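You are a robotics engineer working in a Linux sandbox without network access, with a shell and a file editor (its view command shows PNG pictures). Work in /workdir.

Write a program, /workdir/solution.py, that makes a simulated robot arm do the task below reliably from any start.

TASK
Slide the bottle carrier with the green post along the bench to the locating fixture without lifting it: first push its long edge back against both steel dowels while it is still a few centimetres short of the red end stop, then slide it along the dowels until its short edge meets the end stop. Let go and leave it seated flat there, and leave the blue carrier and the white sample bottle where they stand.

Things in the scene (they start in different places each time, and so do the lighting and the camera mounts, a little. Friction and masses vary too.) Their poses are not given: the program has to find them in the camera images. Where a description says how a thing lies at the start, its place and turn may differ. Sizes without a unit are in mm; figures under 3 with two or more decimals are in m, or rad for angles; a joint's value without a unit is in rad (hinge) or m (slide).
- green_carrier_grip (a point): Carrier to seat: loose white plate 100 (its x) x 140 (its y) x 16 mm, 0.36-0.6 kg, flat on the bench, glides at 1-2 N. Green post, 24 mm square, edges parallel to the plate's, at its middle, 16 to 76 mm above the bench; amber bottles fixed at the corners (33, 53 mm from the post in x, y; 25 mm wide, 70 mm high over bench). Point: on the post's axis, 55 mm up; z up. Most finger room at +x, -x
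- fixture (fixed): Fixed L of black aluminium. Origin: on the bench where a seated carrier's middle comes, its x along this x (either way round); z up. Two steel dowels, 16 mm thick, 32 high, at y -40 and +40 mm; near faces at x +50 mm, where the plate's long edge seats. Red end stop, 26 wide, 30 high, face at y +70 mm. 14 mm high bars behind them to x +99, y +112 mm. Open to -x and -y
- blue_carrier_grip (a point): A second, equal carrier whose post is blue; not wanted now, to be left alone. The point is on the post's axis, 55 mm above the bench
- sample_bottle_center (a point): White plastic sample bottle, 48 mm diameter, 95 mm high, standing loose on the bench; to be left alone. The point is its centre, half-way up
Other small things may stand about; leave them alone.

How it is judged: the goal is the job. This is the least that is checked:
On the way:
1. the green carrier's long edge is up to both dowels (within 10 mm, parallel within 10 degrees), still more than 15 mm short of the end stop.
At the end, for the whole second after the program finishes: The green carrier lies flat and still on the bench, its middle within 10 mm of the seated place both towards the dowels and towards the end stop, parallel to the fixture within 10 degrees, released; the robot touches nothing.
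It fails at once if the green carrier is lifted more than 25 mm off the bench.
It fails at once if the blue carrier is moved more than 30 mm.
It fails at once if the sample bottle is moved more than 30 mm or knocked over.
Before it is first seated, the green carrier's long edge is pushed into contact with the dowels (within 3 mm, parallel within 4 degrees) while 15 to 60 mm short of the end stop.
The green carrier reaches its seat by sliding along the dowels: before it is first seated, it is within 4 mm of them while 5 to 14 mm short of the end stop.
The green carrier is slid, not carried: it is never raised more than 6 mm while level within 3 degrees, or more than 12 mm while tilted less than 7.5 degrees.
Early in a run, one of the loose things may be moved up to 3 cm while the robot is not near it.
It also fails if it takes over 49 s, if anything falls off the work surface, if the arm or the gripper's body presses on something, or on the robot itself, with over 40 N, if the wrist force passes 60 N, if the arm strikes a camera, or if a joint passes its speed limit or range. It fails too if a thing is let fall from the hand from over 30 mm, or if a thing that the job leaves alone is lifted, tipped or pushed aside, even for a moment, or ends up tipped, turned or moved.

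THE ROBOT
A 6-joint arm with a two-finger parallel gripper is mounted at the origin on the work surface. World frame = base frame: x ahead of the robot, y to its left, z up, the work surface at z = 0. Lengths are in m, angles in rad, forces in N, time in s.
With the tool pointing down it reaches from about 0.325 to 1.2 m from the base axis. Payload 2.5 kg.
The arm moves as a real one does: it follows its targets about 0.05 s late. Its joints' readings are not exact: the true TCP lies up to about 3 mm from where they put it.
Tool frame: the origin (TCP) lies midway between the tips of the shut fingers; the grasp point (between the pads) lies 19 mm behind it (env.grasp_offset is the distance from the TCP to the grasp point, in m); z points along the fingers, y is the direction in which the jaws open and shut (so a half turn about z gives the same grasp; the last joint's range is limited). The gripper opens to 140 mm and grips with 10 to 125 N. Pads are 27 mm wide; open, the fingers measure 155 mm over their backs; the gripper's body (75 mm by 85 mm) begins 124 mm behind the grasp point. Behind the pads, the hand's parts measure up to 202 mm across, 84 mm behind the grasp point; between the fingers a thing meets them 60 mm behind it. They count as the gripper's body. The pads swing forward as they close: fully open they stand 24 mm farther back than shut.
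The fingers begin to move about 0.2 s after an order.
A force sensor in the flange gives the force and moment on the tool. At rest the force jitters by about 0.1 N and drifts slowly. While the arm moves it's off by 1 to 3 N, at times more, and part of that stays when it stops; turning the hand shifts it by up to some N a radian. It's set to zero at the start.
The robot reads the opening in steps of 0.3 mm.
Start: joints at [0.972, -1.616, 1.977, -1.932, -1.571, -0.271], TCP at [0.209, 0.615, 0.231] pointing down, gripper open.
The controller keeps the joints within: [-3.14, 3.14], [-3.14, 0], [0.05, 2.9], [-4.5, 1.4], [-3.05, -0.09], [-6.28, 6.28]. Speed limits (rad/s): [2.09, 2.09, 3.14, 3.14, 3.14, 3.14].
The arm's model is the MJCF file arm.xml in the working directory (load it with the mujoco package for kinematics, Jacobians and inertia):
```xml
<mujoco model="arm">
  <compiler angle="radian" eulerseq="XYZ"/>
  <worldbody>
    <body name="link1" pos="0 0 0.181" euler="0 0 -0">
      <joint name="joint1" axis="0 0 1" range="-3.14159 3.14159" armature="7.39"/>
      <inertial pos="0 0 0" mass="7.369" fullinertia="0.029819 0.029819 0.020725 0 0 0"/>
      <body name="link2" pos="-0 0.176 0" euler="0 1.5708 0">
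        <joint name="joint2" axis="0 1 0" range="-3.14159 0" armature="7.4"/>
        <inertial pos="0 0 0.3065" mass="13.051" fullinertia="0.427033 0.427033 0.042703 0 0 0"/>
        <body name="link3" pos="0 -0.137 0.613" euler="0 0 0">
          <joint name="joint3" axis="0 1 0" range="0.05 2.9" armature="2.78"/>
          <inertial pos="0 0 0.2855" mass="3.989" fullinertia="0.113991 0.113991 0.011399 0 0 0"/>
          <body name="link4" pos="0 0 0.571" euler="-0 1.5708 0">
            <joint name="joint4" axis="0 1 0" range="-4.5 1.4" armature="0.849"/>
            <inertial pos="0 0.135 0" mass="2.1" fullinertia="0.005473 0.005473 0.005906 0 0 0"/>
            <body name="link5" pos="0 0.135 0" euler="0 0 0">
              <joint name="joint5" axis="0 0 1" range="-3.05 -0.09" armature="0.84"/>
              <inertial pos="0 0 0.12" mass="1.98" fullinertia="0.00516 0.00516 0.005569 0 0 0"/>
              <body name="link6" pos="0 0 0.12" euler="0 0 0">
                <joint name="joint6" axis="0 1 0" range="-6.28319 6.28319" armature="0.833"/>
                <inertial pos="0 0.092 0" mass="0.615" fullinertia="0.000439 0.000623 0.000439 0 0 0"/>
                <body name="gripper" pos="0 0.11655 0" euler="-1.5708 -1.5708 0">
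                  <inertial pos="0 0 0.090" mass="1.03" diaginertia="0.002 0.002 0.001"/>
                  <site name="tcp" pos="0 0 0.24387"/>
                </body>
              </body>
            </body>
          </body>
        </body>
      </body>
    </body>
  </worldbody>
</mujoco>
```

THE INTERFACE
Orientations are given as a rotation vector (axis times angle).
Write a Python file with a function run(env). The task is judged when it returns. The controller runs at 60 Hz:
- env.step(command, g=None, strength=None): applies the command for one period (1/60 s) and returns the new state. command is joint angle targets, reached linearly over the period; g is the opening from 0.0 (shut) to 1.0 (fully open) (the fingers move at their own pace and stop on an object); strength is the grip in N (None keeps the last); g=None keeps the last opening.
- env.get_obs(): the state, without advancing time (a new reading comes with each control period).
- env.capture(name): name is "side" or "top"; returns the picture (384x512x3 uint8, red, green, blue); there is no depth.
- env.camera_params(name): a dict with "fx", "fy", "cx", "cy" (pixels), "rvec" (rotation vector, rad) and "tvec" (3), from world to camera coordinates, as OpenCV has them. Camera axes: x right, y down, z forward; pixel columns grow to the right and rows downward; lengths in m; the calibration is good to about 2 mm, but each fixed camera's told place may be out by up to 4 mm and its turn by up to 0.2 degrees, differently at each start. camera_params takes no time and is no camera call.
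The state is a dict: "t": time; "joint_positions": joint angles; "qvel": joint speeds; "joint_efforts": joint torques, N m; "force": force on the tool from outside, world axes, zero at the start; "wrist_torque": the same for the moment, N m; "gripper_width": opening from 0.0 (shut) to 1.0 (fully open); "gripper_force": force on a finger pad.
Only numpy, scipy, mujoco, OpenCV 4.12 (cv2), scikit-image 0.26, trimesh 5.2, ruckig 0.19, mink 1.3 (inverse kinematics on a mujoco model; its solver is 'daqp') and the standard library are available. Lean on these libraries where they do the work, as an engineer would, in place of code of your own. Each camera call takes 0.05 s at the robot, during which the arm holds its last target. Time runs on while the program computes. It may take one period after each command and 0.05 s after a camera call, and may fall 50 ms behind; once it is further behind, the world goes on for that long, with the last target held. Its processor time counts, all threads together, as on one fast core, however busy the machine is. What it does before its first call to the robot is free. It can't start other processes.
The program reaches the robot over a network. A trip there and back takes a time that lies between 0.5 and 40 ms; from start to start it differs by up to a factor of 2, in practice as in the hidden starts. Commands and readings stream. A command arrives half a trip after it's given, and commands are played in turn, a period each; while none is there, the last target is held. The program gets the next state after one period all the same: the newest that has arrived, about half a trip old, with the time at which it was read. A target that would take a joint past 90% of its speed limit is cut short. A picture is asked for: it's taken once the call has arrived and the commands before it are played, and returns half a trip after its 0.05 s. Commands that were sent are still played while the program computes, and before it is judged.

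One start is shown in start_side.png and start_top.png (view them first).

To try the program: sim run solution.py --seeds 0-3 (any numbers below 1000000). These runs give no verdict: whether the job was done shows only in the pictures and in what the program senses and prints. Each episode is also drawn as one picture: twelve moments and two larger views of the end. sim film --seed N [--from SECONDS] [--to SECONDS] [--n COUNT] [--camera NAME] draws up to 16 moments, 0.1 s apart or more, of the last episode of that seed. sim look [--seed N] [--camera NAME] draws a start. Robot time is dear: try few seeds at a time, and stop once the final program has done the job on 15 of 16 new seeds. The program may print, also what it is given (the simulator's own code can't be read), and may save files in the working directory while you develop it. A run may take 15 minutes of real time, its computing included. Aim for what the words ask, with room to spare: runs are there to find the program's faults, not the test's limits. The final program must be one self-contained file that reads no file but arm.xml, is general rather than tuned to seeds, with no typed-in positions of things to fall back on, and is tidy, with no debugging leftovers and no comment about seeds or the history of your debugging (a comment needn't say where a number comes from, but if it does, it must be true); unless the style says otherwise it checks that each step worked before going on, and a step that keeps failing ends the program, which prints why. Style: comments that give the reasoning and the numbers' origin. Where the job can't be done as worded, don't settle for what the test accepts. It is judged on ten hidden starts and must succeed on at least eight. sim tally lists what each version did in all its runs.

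View /workdir/start_side.png

View /workdir/start_top.png

```bash
cd /workdir; ls -la; sim --help; sim run --help; sim look --help; sim film --help; nproc
```

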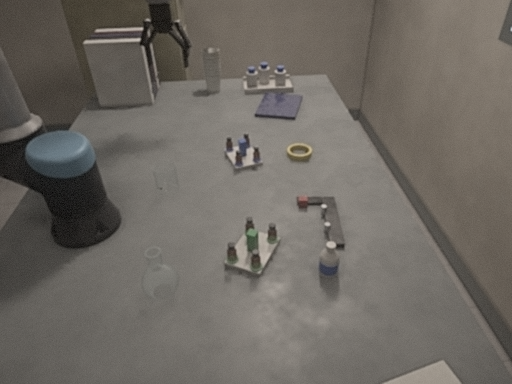

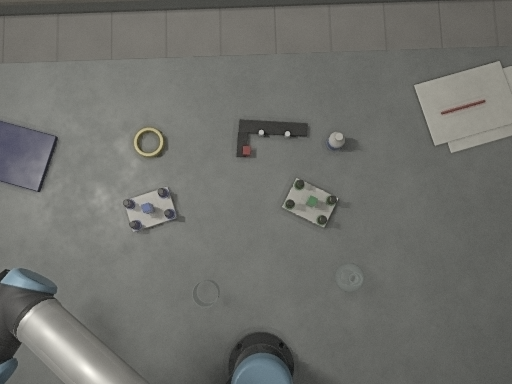

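```text
total 496
drwxr-xr-x  3 agent agent   4096 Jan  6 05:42 .
drwxr-xr-x 23 root  root    4096 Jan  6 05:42 ..
-rw-r--r--  1 agent agent   1916 Jan  1  1970 arm.xml
drwxr-xr-x  2 agent agent   4096 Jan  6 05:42 pics
-rw-r--r--  1 agent agent 255103 Jan  1  1970 start_side.png
-rw-r--r--  1 agent agent 229935 Jan  1  1970 start_top.png
usage: sim [-h] {run,look,film,tally} ...

positional arguments:
  {run,look,film,tally}

options:
  -h, --help            show this help message and exit
usage: sim run [-h] [--seeds SEEDS] [--film] program

positional arguments:
  program

options:
  -h, --help     show this help message and exit
  --seeds SEEDS
  --film
usage: sim look [-h] [--seed SEED] [--camera CAMERA]

options:
  -h, --help       show this help message and exit
  --seed SEED
  --camera CAMERA
usage: sim film [-h] [--seed SEED] [--from START] [--to STOP] [--n N]
                [--camera CAMERA]

options:
  -h, --help       show this help message and exit
  --seed SEED
  --from START
  --to STOP
  --n N
  --camera CAMERA
4
```

```bash
cd /workdir; for s in 0 1 2 3 4 5; do sim look --seed $s; done; ls -la pics .
```

```text
picture: /workdir/pics/look_1.png
picture: /workdir/pics/look_2.png
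picture: /workdir/pics/look_3.png
picture: /workdir/pics/look_4.png
picture: /workdir/pics/look_5.png
picture: /workdir/pics/look_6.png
.:
total 496
drwxr-xr-x  3 agent agent   4096 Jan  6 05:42 .
drwxr-xr-x 23 root  root    4096 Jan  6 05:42 ..
-rw-r--r--  1 agent agent   1916 Jan  1  1970 arm.xml
drwxr-xr-x  2 agent agent   4096 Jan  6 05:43 pics
-rw-r--r--  1 agent agent 255103 Jan  1  1970 start_side.png
-rw-r--r--  1 agent agent 229935 Jan  1  1970 start_top.png

pics:
total 1524
drwxr-xr-x 2 agent agent   4096 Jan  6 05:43 .
drwxr-xr-x 3 agent agent   4096 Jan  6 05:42 ..
-rw-r--r-- 1 agent agent 260001 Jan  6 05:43 look_1.png
-rw-r--r-- 1 agent agent 254363 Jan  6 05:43 look_2.png
-rw-r--r-- 1 agent agent 259816 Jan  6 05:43 look_3.png
-rw-r--r-- 1 agent agent 257989 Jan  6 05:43 look_4.png
-rw-r--r-- 1 agent agent 253780 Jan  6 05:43 look_5.png
-rw-r--r-- 1 agent agent 255794 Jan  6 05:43 look_6.png
```

```bash
cd /workdir; mkdir -p dev/data; cat > dev/grab.py <<'E'
import numpy as np, pickle, time, os
def run(env):
    d={'obs':env.get_obs()}
    for c in ('top','side'):
        d[c]=[env.capture(c) for _ in range(4)]
        d[c+'_p']=env.camera_params(c)
    n=len(os.listdir('/workdir/dev/data'))
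    pickle.dump(d,open('/workdir/dev/data/g%d.pkl'%time.time_ns(),'wb'))
    print(d['obs'],d['top_p'],d['side_p'],env.get_obs()['t'],env.grasp_offset)
E
sim run dev/grab.py --seeds 0-11 | cut -c1-1500 | head -60; ls dev/data
```

```text
seed 0: ran (1.97 s)
  peaks (forces smoothed over 0.04 s; joint_speed as a share of its limit): {'wrist_N': 0.05, 'joint_speed': 0.0}
  printed:
    {'t': 0.0, 'joint_positions': array([ 0.97197914, -1.61631142,  1.97743977, -1.93189197, -1.57080012,
           -0.2710542 ]), 'qvel': array([ 0.00077981, -0.00063109, -0.00091116, -0.00125639, -0.00065533,
            0.00028321]), 'joint_efforts': array([ 2.20714717e-02, -4.02272531e+01, -4.46653851e+01, -4.28950146e+00,
           -7.45823548e-03,  1.06857317e-02]), 'force': array([0., 0., 0.]), 'wrist_torque': array([-7.11302558e-05, -1.00082542e-03,  6.05409707e-04]), 'gripper_force': 0.0, 'gripper_width': 0.9989642857142856} {'fx': 502.75694868870875, 'fy': 502.75694868870875, 'cx': 247.44707233237912, 'cy': 185.6345310628659, 'rvec': array([ 2.14738838, -2.15994164,  0.14439663]), 'tvec': array([0.00208108, 0.53545521, 1.46818309])} {'fx': 392.36224468057065, 'fy': 392.36224468057065, 'cx': 265.1090558315835, 'cy': 190.12545634091936, 'rvec': array([ 2.20504234, -0.09075157,  0.05783487]), 'tvec': array([-0.53359427,  0.07490844,  1.13591778])} 0.6583 0.0188
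seed 1: ran (1.98 s)
  peaks (forces smoothed over 0.04 s; joint_speed as a share of its limit): {'wrist_N': 0.05, 'joint_speed': 0.0}
  printed:
    {'t': 0.0, 'joint_positions': array([ 0.97200445, -1.61628823,  1.97740448, -1.93191715, -1.57079297,
           -0.27098727]), 'qvel': array([-0.00030353,  0.00013259, -0.00068011, -0.00066959,  0.00235927,
            0.00165013]), 'joint_efforts': array([ 2.78584932e-02, -4.02622472e+01, -4.46521771e+01, -4.28553834e+00,
            2.20311385e-02,  2.48623518e-02]), 'force': array([0., 0., 0.]), 'wrist_torque': array([0.01160014, 0.00773298, 0.00437106]), 'gripper_force': 0.0, 'gripper_width': 0.9989642857142856} {'fx': 502.75694868870875, 'fy': 502.75694868870875, 'cx': 247.44707233237912, 'cy': 185.6345310628659, 'rvec': array([ 2.12662638, -2.17024967,  0.14753723]), 'tvec': array([0.02318625, 0.53308582, 1.4890997 ])} {'fx': 392.36224468057065, 'fy': 392.36224468057065, 'cx': 265.1090558315835, 'cy': 190.12545634091936, 'rvec': array([ 2.21481868, -0.13059556,  0.03480999]), 'tvec': array([-0.52614585,  0.10046914,  1.13496098])} 0.6667 0.0188
seed 2: ran (1.97 s)
  peaks (forces smoothed over 0.04 s; joint_speed as a share of its limit): {'wrist_N': 0.05, 'joint_speed': 0.0}
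  printed:
    {'t': 0.0, 'joint_positions': array([ 0.97203851, -1.61628736,  1.97742076, -1.93189433, -1.5708205 ,
           -0.27096697]), 'qvel': array([-4.98887355e-04, -8.45515529e-04,  1.65389281e-03, -3.91562351e-05,
            1.60018111e-03, -8.68719353e-04]), 'joint_efforts': array([ 2.21673397e-02, -4.02857706e+01, -4.46664280e+01, -4.29003346e+00,
           -5.03676227e-03, -1.92118586e-02]), 'force': array([0., 0., 0.]), 'wrist_torque': array([-0.00017808,  0.00168525,  0.00127083]), 'gripper_force': 0.0, 'gripper_width': 0.9989642857142856} {'fx': 502.75694868870875, 'fy': 502.75694868870875, 'cx': 247.44707233237912, 'cy': 185.6345310628659, 'rvec': array([ 2.17830163, -2.14306318,  0.16888973]), 'tvec': array([-0.00890759,  0.53843192,  1.49289905])} {'fx': 392.36224468057065, 'fy': 392.36224468057065, 'cx': 265.1090558315835, 'cy': 190.12545634091936, 'rvec': array([ 2.2422713 , -0.10770558,  0.066782  ]), 'tvec': array([-0.54164756,  0.07412223,  1.14027329])} 0.65 0.0188
seed 3: ran (1.94 s)
  peaks (forces smoothed over 0.04 s; joint_speed as a share of its limit): {'wrist_N': 0.05, 'joint_speed': 0.0}
  printed:
    {'t': 0.0, 'joint_positions': array([ 0.97201397, -1.61629191,  1.97739548, -1.9318972 , -1.57075891,
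           -0.2710006 ]), 'qvel': array([-0.00075688,  0.00063917,  0.00082911,  0.00027269,  0.00034145,
           -0.00050083]), 'joint_efforts': array([-1.68208647e-04, -4.03252923e+01, -4.46724400e+01, -4.26009405e+00,
            7.55621867e-03, -3.81577817e-03]), 'force': array([0., 0., 0.]), 'wrist_torque': array([-0.00913214,  0.00143034,  0.00696166]), 'gripper_force': 0.0, 'gripper_width': 0.9989642857142856} {'fx': 502.75694868870875, 'fy': 502.75694868870875, 'cx': 247.44707233237912, 'cy': 185.6345310628659, 'rvec': array([ 2.18497369, -2.13549854,  0.11379658]), 'tvec': array([0.01348984, 0.51700595, 1.50454425])} {'fx': 392.36224468057065, 'fy': 392.36224468057065, 'cx': 265.1090558315835, 'cy': 190.12545634091936, 'rvec': array([ 2.21116707, -0.10123119,  0.06231855]), 'tvec': array([-0.51882656,  0.08236711,  1.11661476])} 0.625 0.0188
seed 4: ran (1.94 s)
  peaks (forces smoothed over 0.04 s; joint_speed as a share of its limit): {'wrist_N': 0.05, 'joint_speed': 0.0}
  printed:
    {'t': 0.0, 'joint_positions': array([ 0.97201041, -1.61628716,  1.97741361, -1.93187691, -1.57078769,
           -0.27100233]), 'qvel': array([-1.74795897e-04,  2.27399180e-04,  2.12070823e-04, -1.30366850e-03,
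           -7.21314982e-05,  6.55859383e-04]), 'joint_efforts': array([ 1.75133455e-02, -4.03064763e+01, -4.46725596e+01, -4.27945068e+00,
           -2.89026591e-02, -1.45921547e-02]), 'force': array([0., 0., 0.]), 'wrist_torque': array([ 0.00161997, -0.00302988,  0.01417837]), 'gripper_force': 0.0, 'gripper_width': 0.9989642857142856} {'fx': 502.75694868870875, 'fy': 502.75694868870875, 'cx': 247.44707233237912, 'cy': 185.6345310628659, 'rvec': array([ 2.15660946, -2.12971265,  0.13938122]), 'tvec': array([0.01039645, 0.53767484, 1.49212461])} {'fx': 392.36224468057065, 'fy': 392.36224468057065, 'cx': 265.1090558315835, 'cy': 190.12545634091936, 'rvec': array([ 2.21773584, -0.04775432,  0.02630626]), 'tvec': array([-0.50677455,  0.06744367,  1.18249625])} 0.625 0.0188
seed 5: ran (1.91 s)
  peaks (forces smoothed over 0.04 s; joint_speed as a share of its limit): {'wrist_N': 0.05, 'joint_speed': 0.0}
  printed:
    {'t': 0.0, 'joint_positions': array([ 0.97201587, -1.61631399,  1.97740703, -1.93193579, -1.57078289,
           -0.27103412]), 'qvel': array([ 0.00042211,  0.00150978, -0.00010609, -0.00200263,  0.00113376,
            0.00025858]), 'joint_efforts': array([ 2.01530055e-02, -4.03553867e+01, -4.46992889e+01, -4.26715073e+00,
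           -3.60651262e-02,  1.24353294e-02]), 'force': array([0., 0., 0.]), 'wrist_torque': array([-0.01364514, -0.00479915, -0.00116412]), 'gripper_force': 0.0, 'gripper_width': 0.9989642857142856} {'fx': 502.75694868870875, 'fy': 502.75694868870875, 'cx': 247.44707233237912, 'cy': 185.6345310628659, 'rvec': array([ 2.14608999, -2.17629876,  0.1537564 ]), 'tvec': array([0.00966363, 0.52540686, 1.48510558])} {'fx': 392.36224468057065, 'fy': 392.36224468057065, 'cx': 265.1090558315835, 'cy': 190.12545634091936, 'rvec': array([ 2.20186276, -0.13717239,  0.04099318]), 'tvec': array([-0.51767962,  0.116981  ,  1.13644916])} 0.6 0.0188
seed 6: ran (2.01 s)
  peaks (forces smoothed over 0.04 s; joint_speed as a share of its limit): {'wrist_N': 0.05, 'joint_speed': 0.0}
  printed:
    {'t': 0.0, 'joint_positions': array([ 0.97197687, -1.61631815,  1.97740612, -1.93190806, -1.57082891,
           -0.27097134]), 'qvel': array([-0.00085048,  0.0012071 ,  0.00077308, -0.00142736,  0.00014904,
            0.00077273]), 'joint_efforts': array([ 9.21506534e-03, -4.03092929e+01, -4.46681936e+01, -4.25444225e+00,
            2.05030152e-02,  1.19442395e-02]), 'force': array([0., 0., 0.]), 'wrist_torque': array([ 0.00168772, -0.00913154,  0.00629653]), 'gripper_force': 0.0, 'gripper_width': 0.9989642857142856} {'fx': 502.75694868870875, 'fy': 502.75694868870875, 'cx': 247.44707233237912, 'cy': 185.6345310628659, 'rvec': array([ 2.17375998, -2.14772452,  0.13095467]), 'tvec': array([-0.01048432,  0.53968145,  1.48731492])} {'fx': 392.36224468057065, 'fy': 392.36224468057065, 'cx': 265.1090558315835, 'cy': 190.12545634091936, 'rvec': array([ 2.20155782, -0.04771476,  0.0586661 ]), 'tvec': array([-0.5198363 ,  0.07304991,  1.15141943])} 0.6917 0.0188
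seed 7: ran (2.02 s)
  peaks (forces smoothed over 0.04 s; joint_speed as a share of its limit): {'wrist_N': 0.05, 'joint_speed': 0.0}
  printed:
    {'t': 0.0, 'joint_positions': array([ 0.97198614, -1.6162863 ,  1.97740073, -1.93194551, -1.57078749,
           -0.27102593]), 'qvel': array([-6.28283368e-04, -8.43925077e-05,  7.40442797e-04, -4.63303626e-04,
            1.94993971e-03, -6.22345941e-04]), 'joint_efforts': array([ 1.68204062e-02, -4.02792052e+01, -4.46898237e+01, -4.22899217e+00,
           -2.54848719e-02, -3.71011508e-02]), 'force': array([0., 0., 0.]), 'wrist_torque': array([ 0.01076084, -0.00375077, -0.00993552]), 'gripper_force': 0.0, 'gripper_width': 0.9989642857142856} {'fx': 502.75694868870875, 'fy': 502.75694868870875, 'cx': 247.44707233237912, 'cy': 185.6345310628659, 'rvec': array([ 2.17306235, -2.112805  ,  0.13990594]), 'tvec': array([0.00773406, 0.5319791 , 1.47186217])} {'fx': 392.36224468057065, 'fy': 392.36224468057065, 'cx': 265.1090558315835, 'cy': 190.12545634091936, 'rvec': array([ 2.21448247, -0.12793793,  0.03131858]), 'tvec': array([-0.50682624,  0.09122546,  1.15681577])} 0.7 0.0188
seed 8: ran (1.92 s)
  peaks (forces smoothed over 0.04 s; joint_speed as a share of its limit): {'wrist_N': 0.05, 'joint_speed': 0.0}
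  printed:
    {'t': 0.0, 'joint_positions': array([ 0.97200605, -1.6163037 ,  1.97736101, -1.93188008, -1.57077015,
g1799214205934095927.pkl
g1799214205948975816.pkl
g1799214205956690655.pkl
g1799214205960215995.pkl
g1799214210338247864.pkl
g1799214210585680469.pkl
g1799214210995179885.pkl
g1799214211547006982.pkl
g1799214215134982528.pkl
g1799214215413900862.pkl
g1799214215877428384.pkl
g1799214216166705947.pkl
```

```bash
cd /workdir; cat > dev/mont.py <<'E'
import pickle,glob,cv2,numpy as np
D=[pickle.load(open(f,'rb')) for f in sorted(glob.glob('dev/data/g*.pkl'))]
for c in ('top','side'):
    im=[d[c][0] for d in D]
    M=np.vstack([np.hstack(im[i*3:i*3+3]) for i in range(4)])
    cv2.imwrite(f'dev/m_{c}.png',M[...,::-1])
for d in D:
    for c in('top','side'):
        p=d[c+'_p'];R=cv2.Rodrigues(p['rvec'])[0];print(c,(-R.T@p['tvec']).round(3),np.std(np.array(d[c],float),0,ddof=1).mean().round(2),end=' ')
    print()
E
python3 dev/mont.py
```

View /workdir/dev/m_top.png

View /workdir/dev/m_side.png

```text
top [0.322 0.012 1.549] 1.36 side [ 0.449 -0.897  0.753] 1.96 
top [0.337 0.002 1.526] 1.34 side [ 0.45  -0.912  0.739] 2.19 
top [0.332 0.03  1.552] 1.37 side [ 0.445 -0.895  0.775] 2.16 
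top [0.345 0.013 1.553] 1.39 side [ 0.43  -0.89   0.739] 2.11 
top [ 3.230e-01 -1.000e-03  1.553e+00] 1.42 side [ 0.465 -0.924  0.768] 2.13 
top [0.331 0.024 1.54 ] 1.38 side [ 0.434 -0.901  0.758] 2.03 
top [ 0.359 -0.002  1.541] 1.46 side [ 0.451 -0.913  0.751] 2.05 
top [0.319 0.003 1.532] 1.37 side [ 0.432 -0.917  0.758] 2.09 
top [0.353 0.022 1.543] 1.55 side [ 0.465 -0.909  0.776] 2.0 
top [0.33  0.011 1.552] 1.37 side [ 0.463 -0.896  0.763] 2.02 
top [0.358 0.004 1.559] 1.41 side [ 0.467 -0.895  0.777] 2.05 
top [0.329 0.004 1.558] 1.42 side [ 0.456 -0.914  0.78 ] 1.9
```

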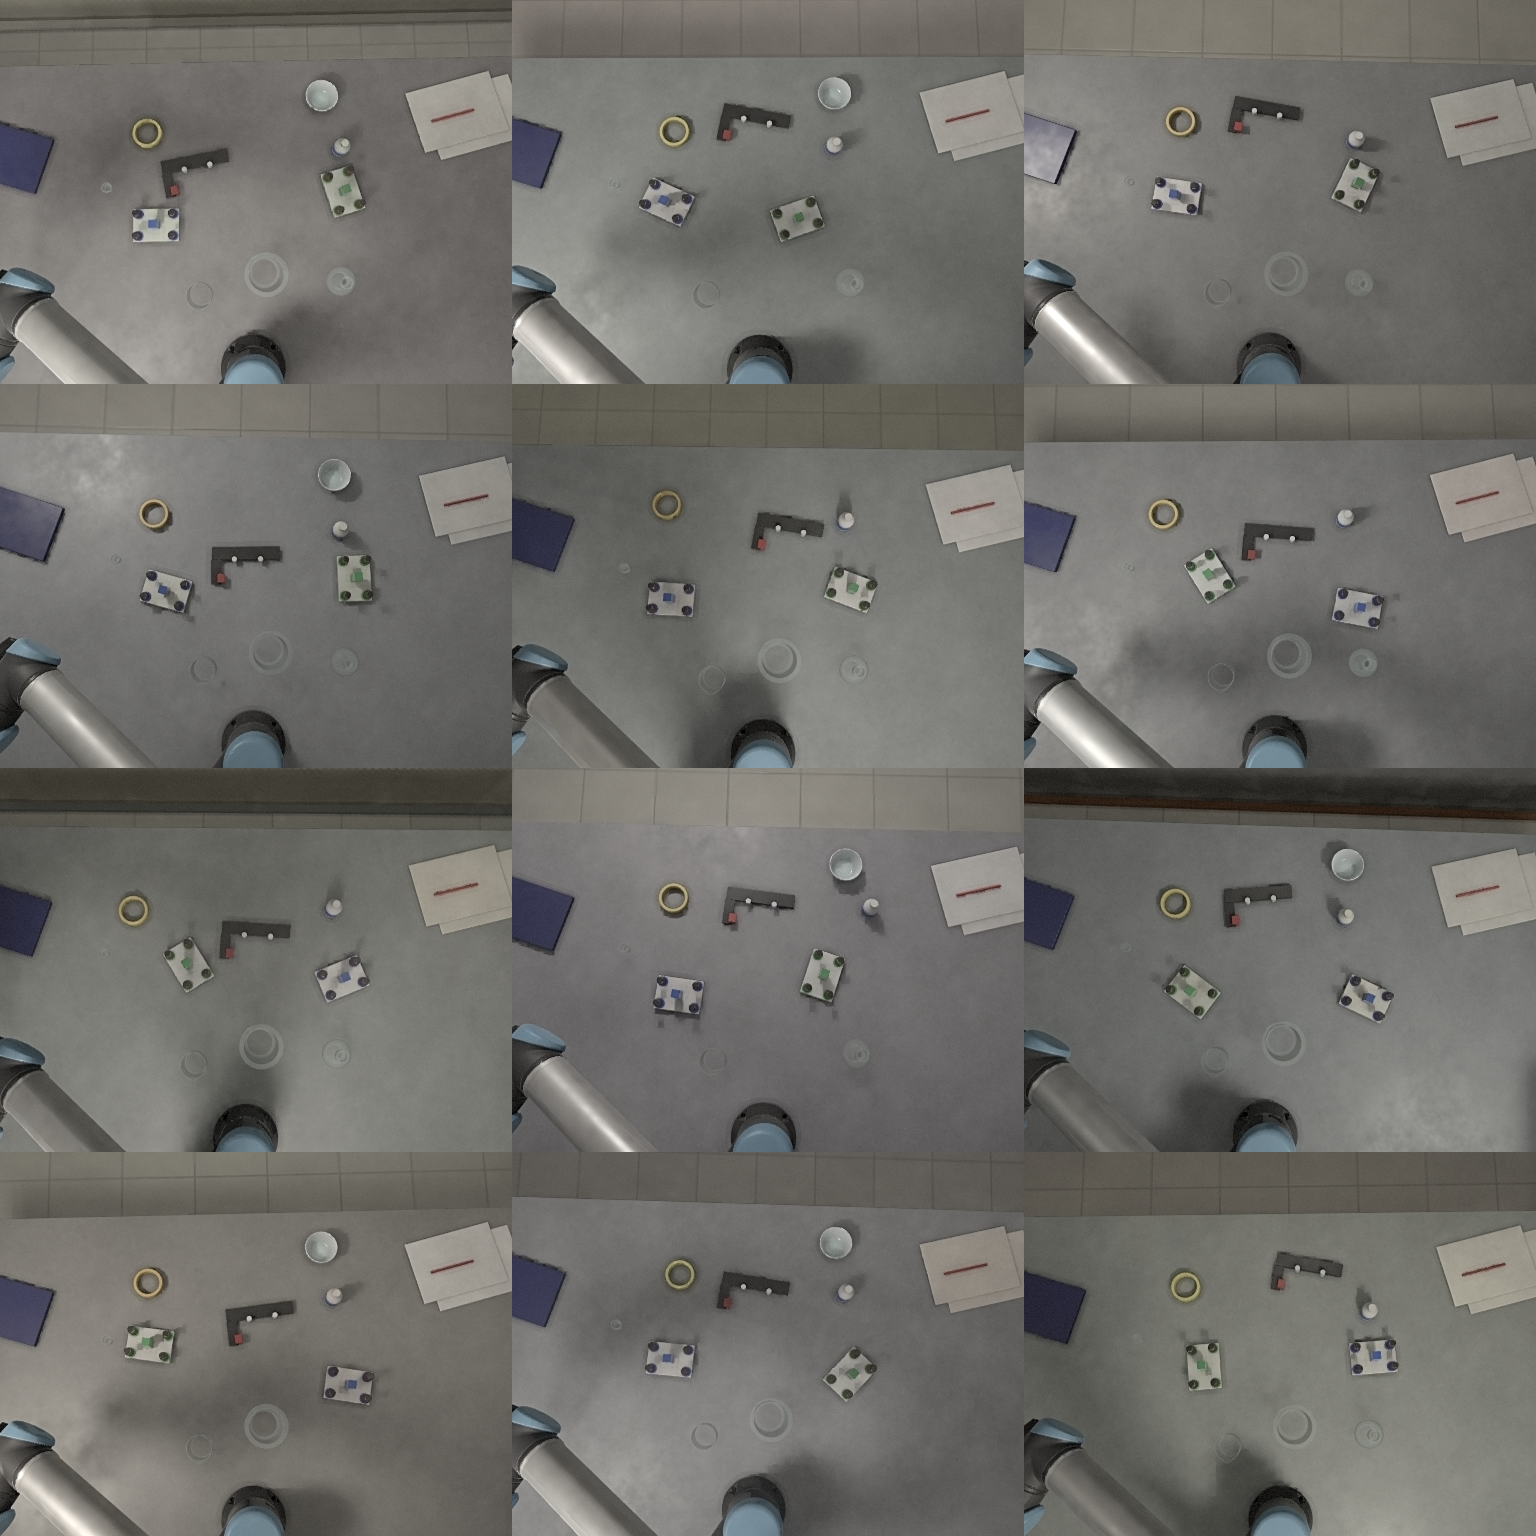

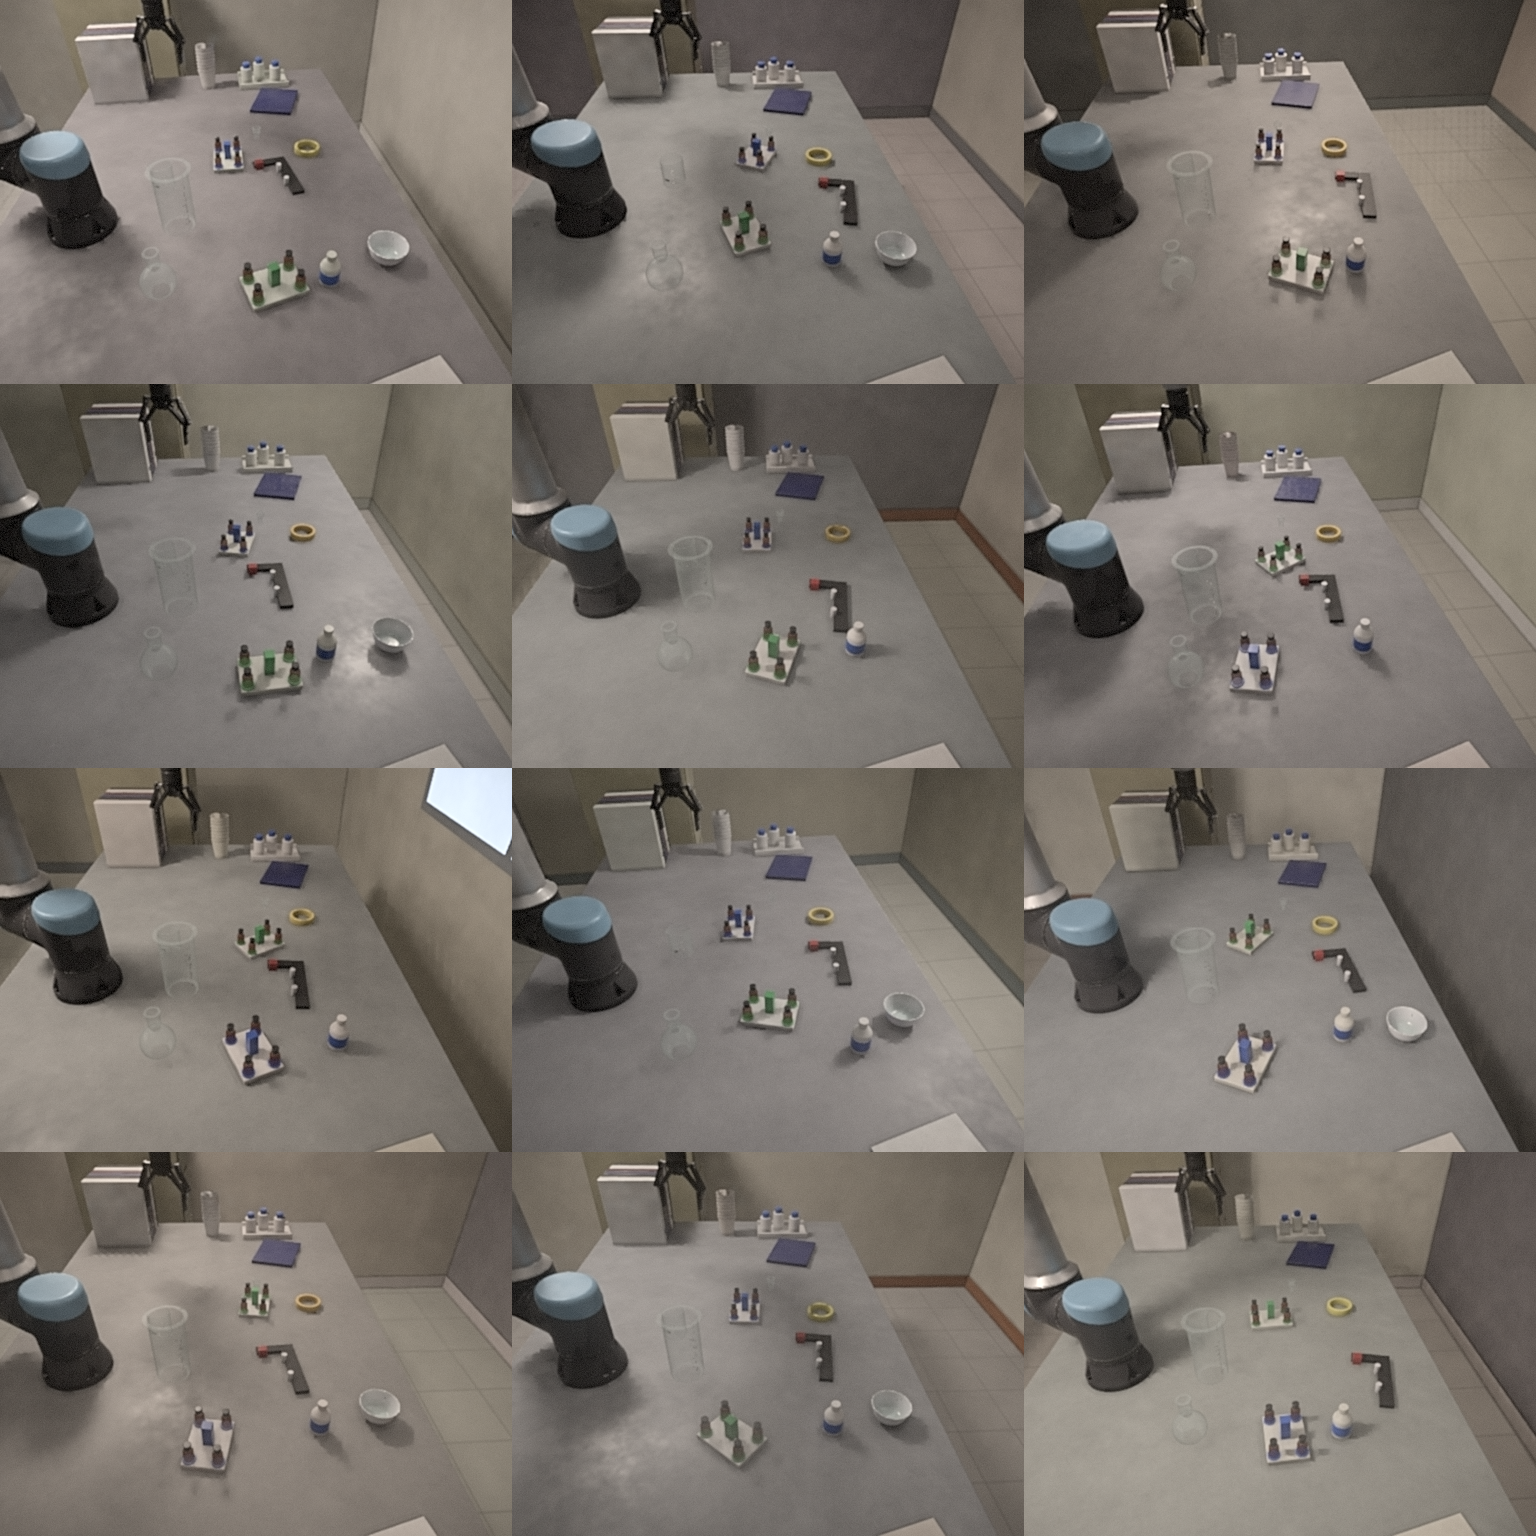

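```bash
cd /workdir; cat > dev/rect.py <<'E'
import pickle,glob,cv2,numpy as np
D=[pickle.load(open(f,'rb')) for f in sorted(glob.glob('dev/data/g*.pkl'))]
def proj(p,P):
    R=cv2.Rodrigues(p['rvec'])[0];c=P@R.T+p['tvec']
    return np.stack([p['fx']*c[...,0]/c[...,2]+p['cx'],p['fy']*c[...,1]/c[...,2]+p['cy']],-1)
def rect(d,c,z=0,res=0.001):
    X,Y=np.meshgrid(np.arange(.85,.1,-res),np.arange(.5,-.5,-res),indexing='ij')
    uv=proj(d[c+'_p'],np.stack([X,Y,X*0+z],-1)).astype('f4')
    im=np.mean(d[c],0).astype('f4')
    o=cv2.remap(im,uv[...,0],uv[...,1],cv2.INTER_CUBIC)
    o=np.clip(o*1.4,0,255).astype('u1')
    for k in range(50,750,100): cv2.line(o,(0,k),(15,k),(255,0,0)); cv2.putText(o,'%.1f'%(.85-k*res),(16,k+4),0,.4,(255,255,0))
    for k in range(0,1000,100): cv2.line(o,(k,0),(k,15),(255,0,0)); cv2.putText(o,'%.1f'%(.5-k*res),(k,28),0,.4,(255,255,0))
    return o
M=np.vstack([np.hstack([rect(D[i],'top'),rect(D[i],'side')]) for i in (0,6)])
cv2.imwrite('dev/r.png',M[...,::-1])
a=cv2.resize(np.clip(np.mean(D[5]['top'],0)*1.4,0,255).astype('u1')[120:310,140:380],None,fx=5,fy=5,interpolation=cv2.INTER_CUBIC)
b=cv2.resize(np.clip(np.mean(D[5]['side'],0)*1.4,0,255).astype('u1')[130:320,130:370],None,fx=5,fy=5,interpolation=cv2.INTER_CUBIC)
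cv2.imwrite('dev/z.png',np.vstack([a,b])[...,::-1])
E
python3 dev/rect.py
```

View /workdir/dev/r.png

View /workdir/dev/z.png

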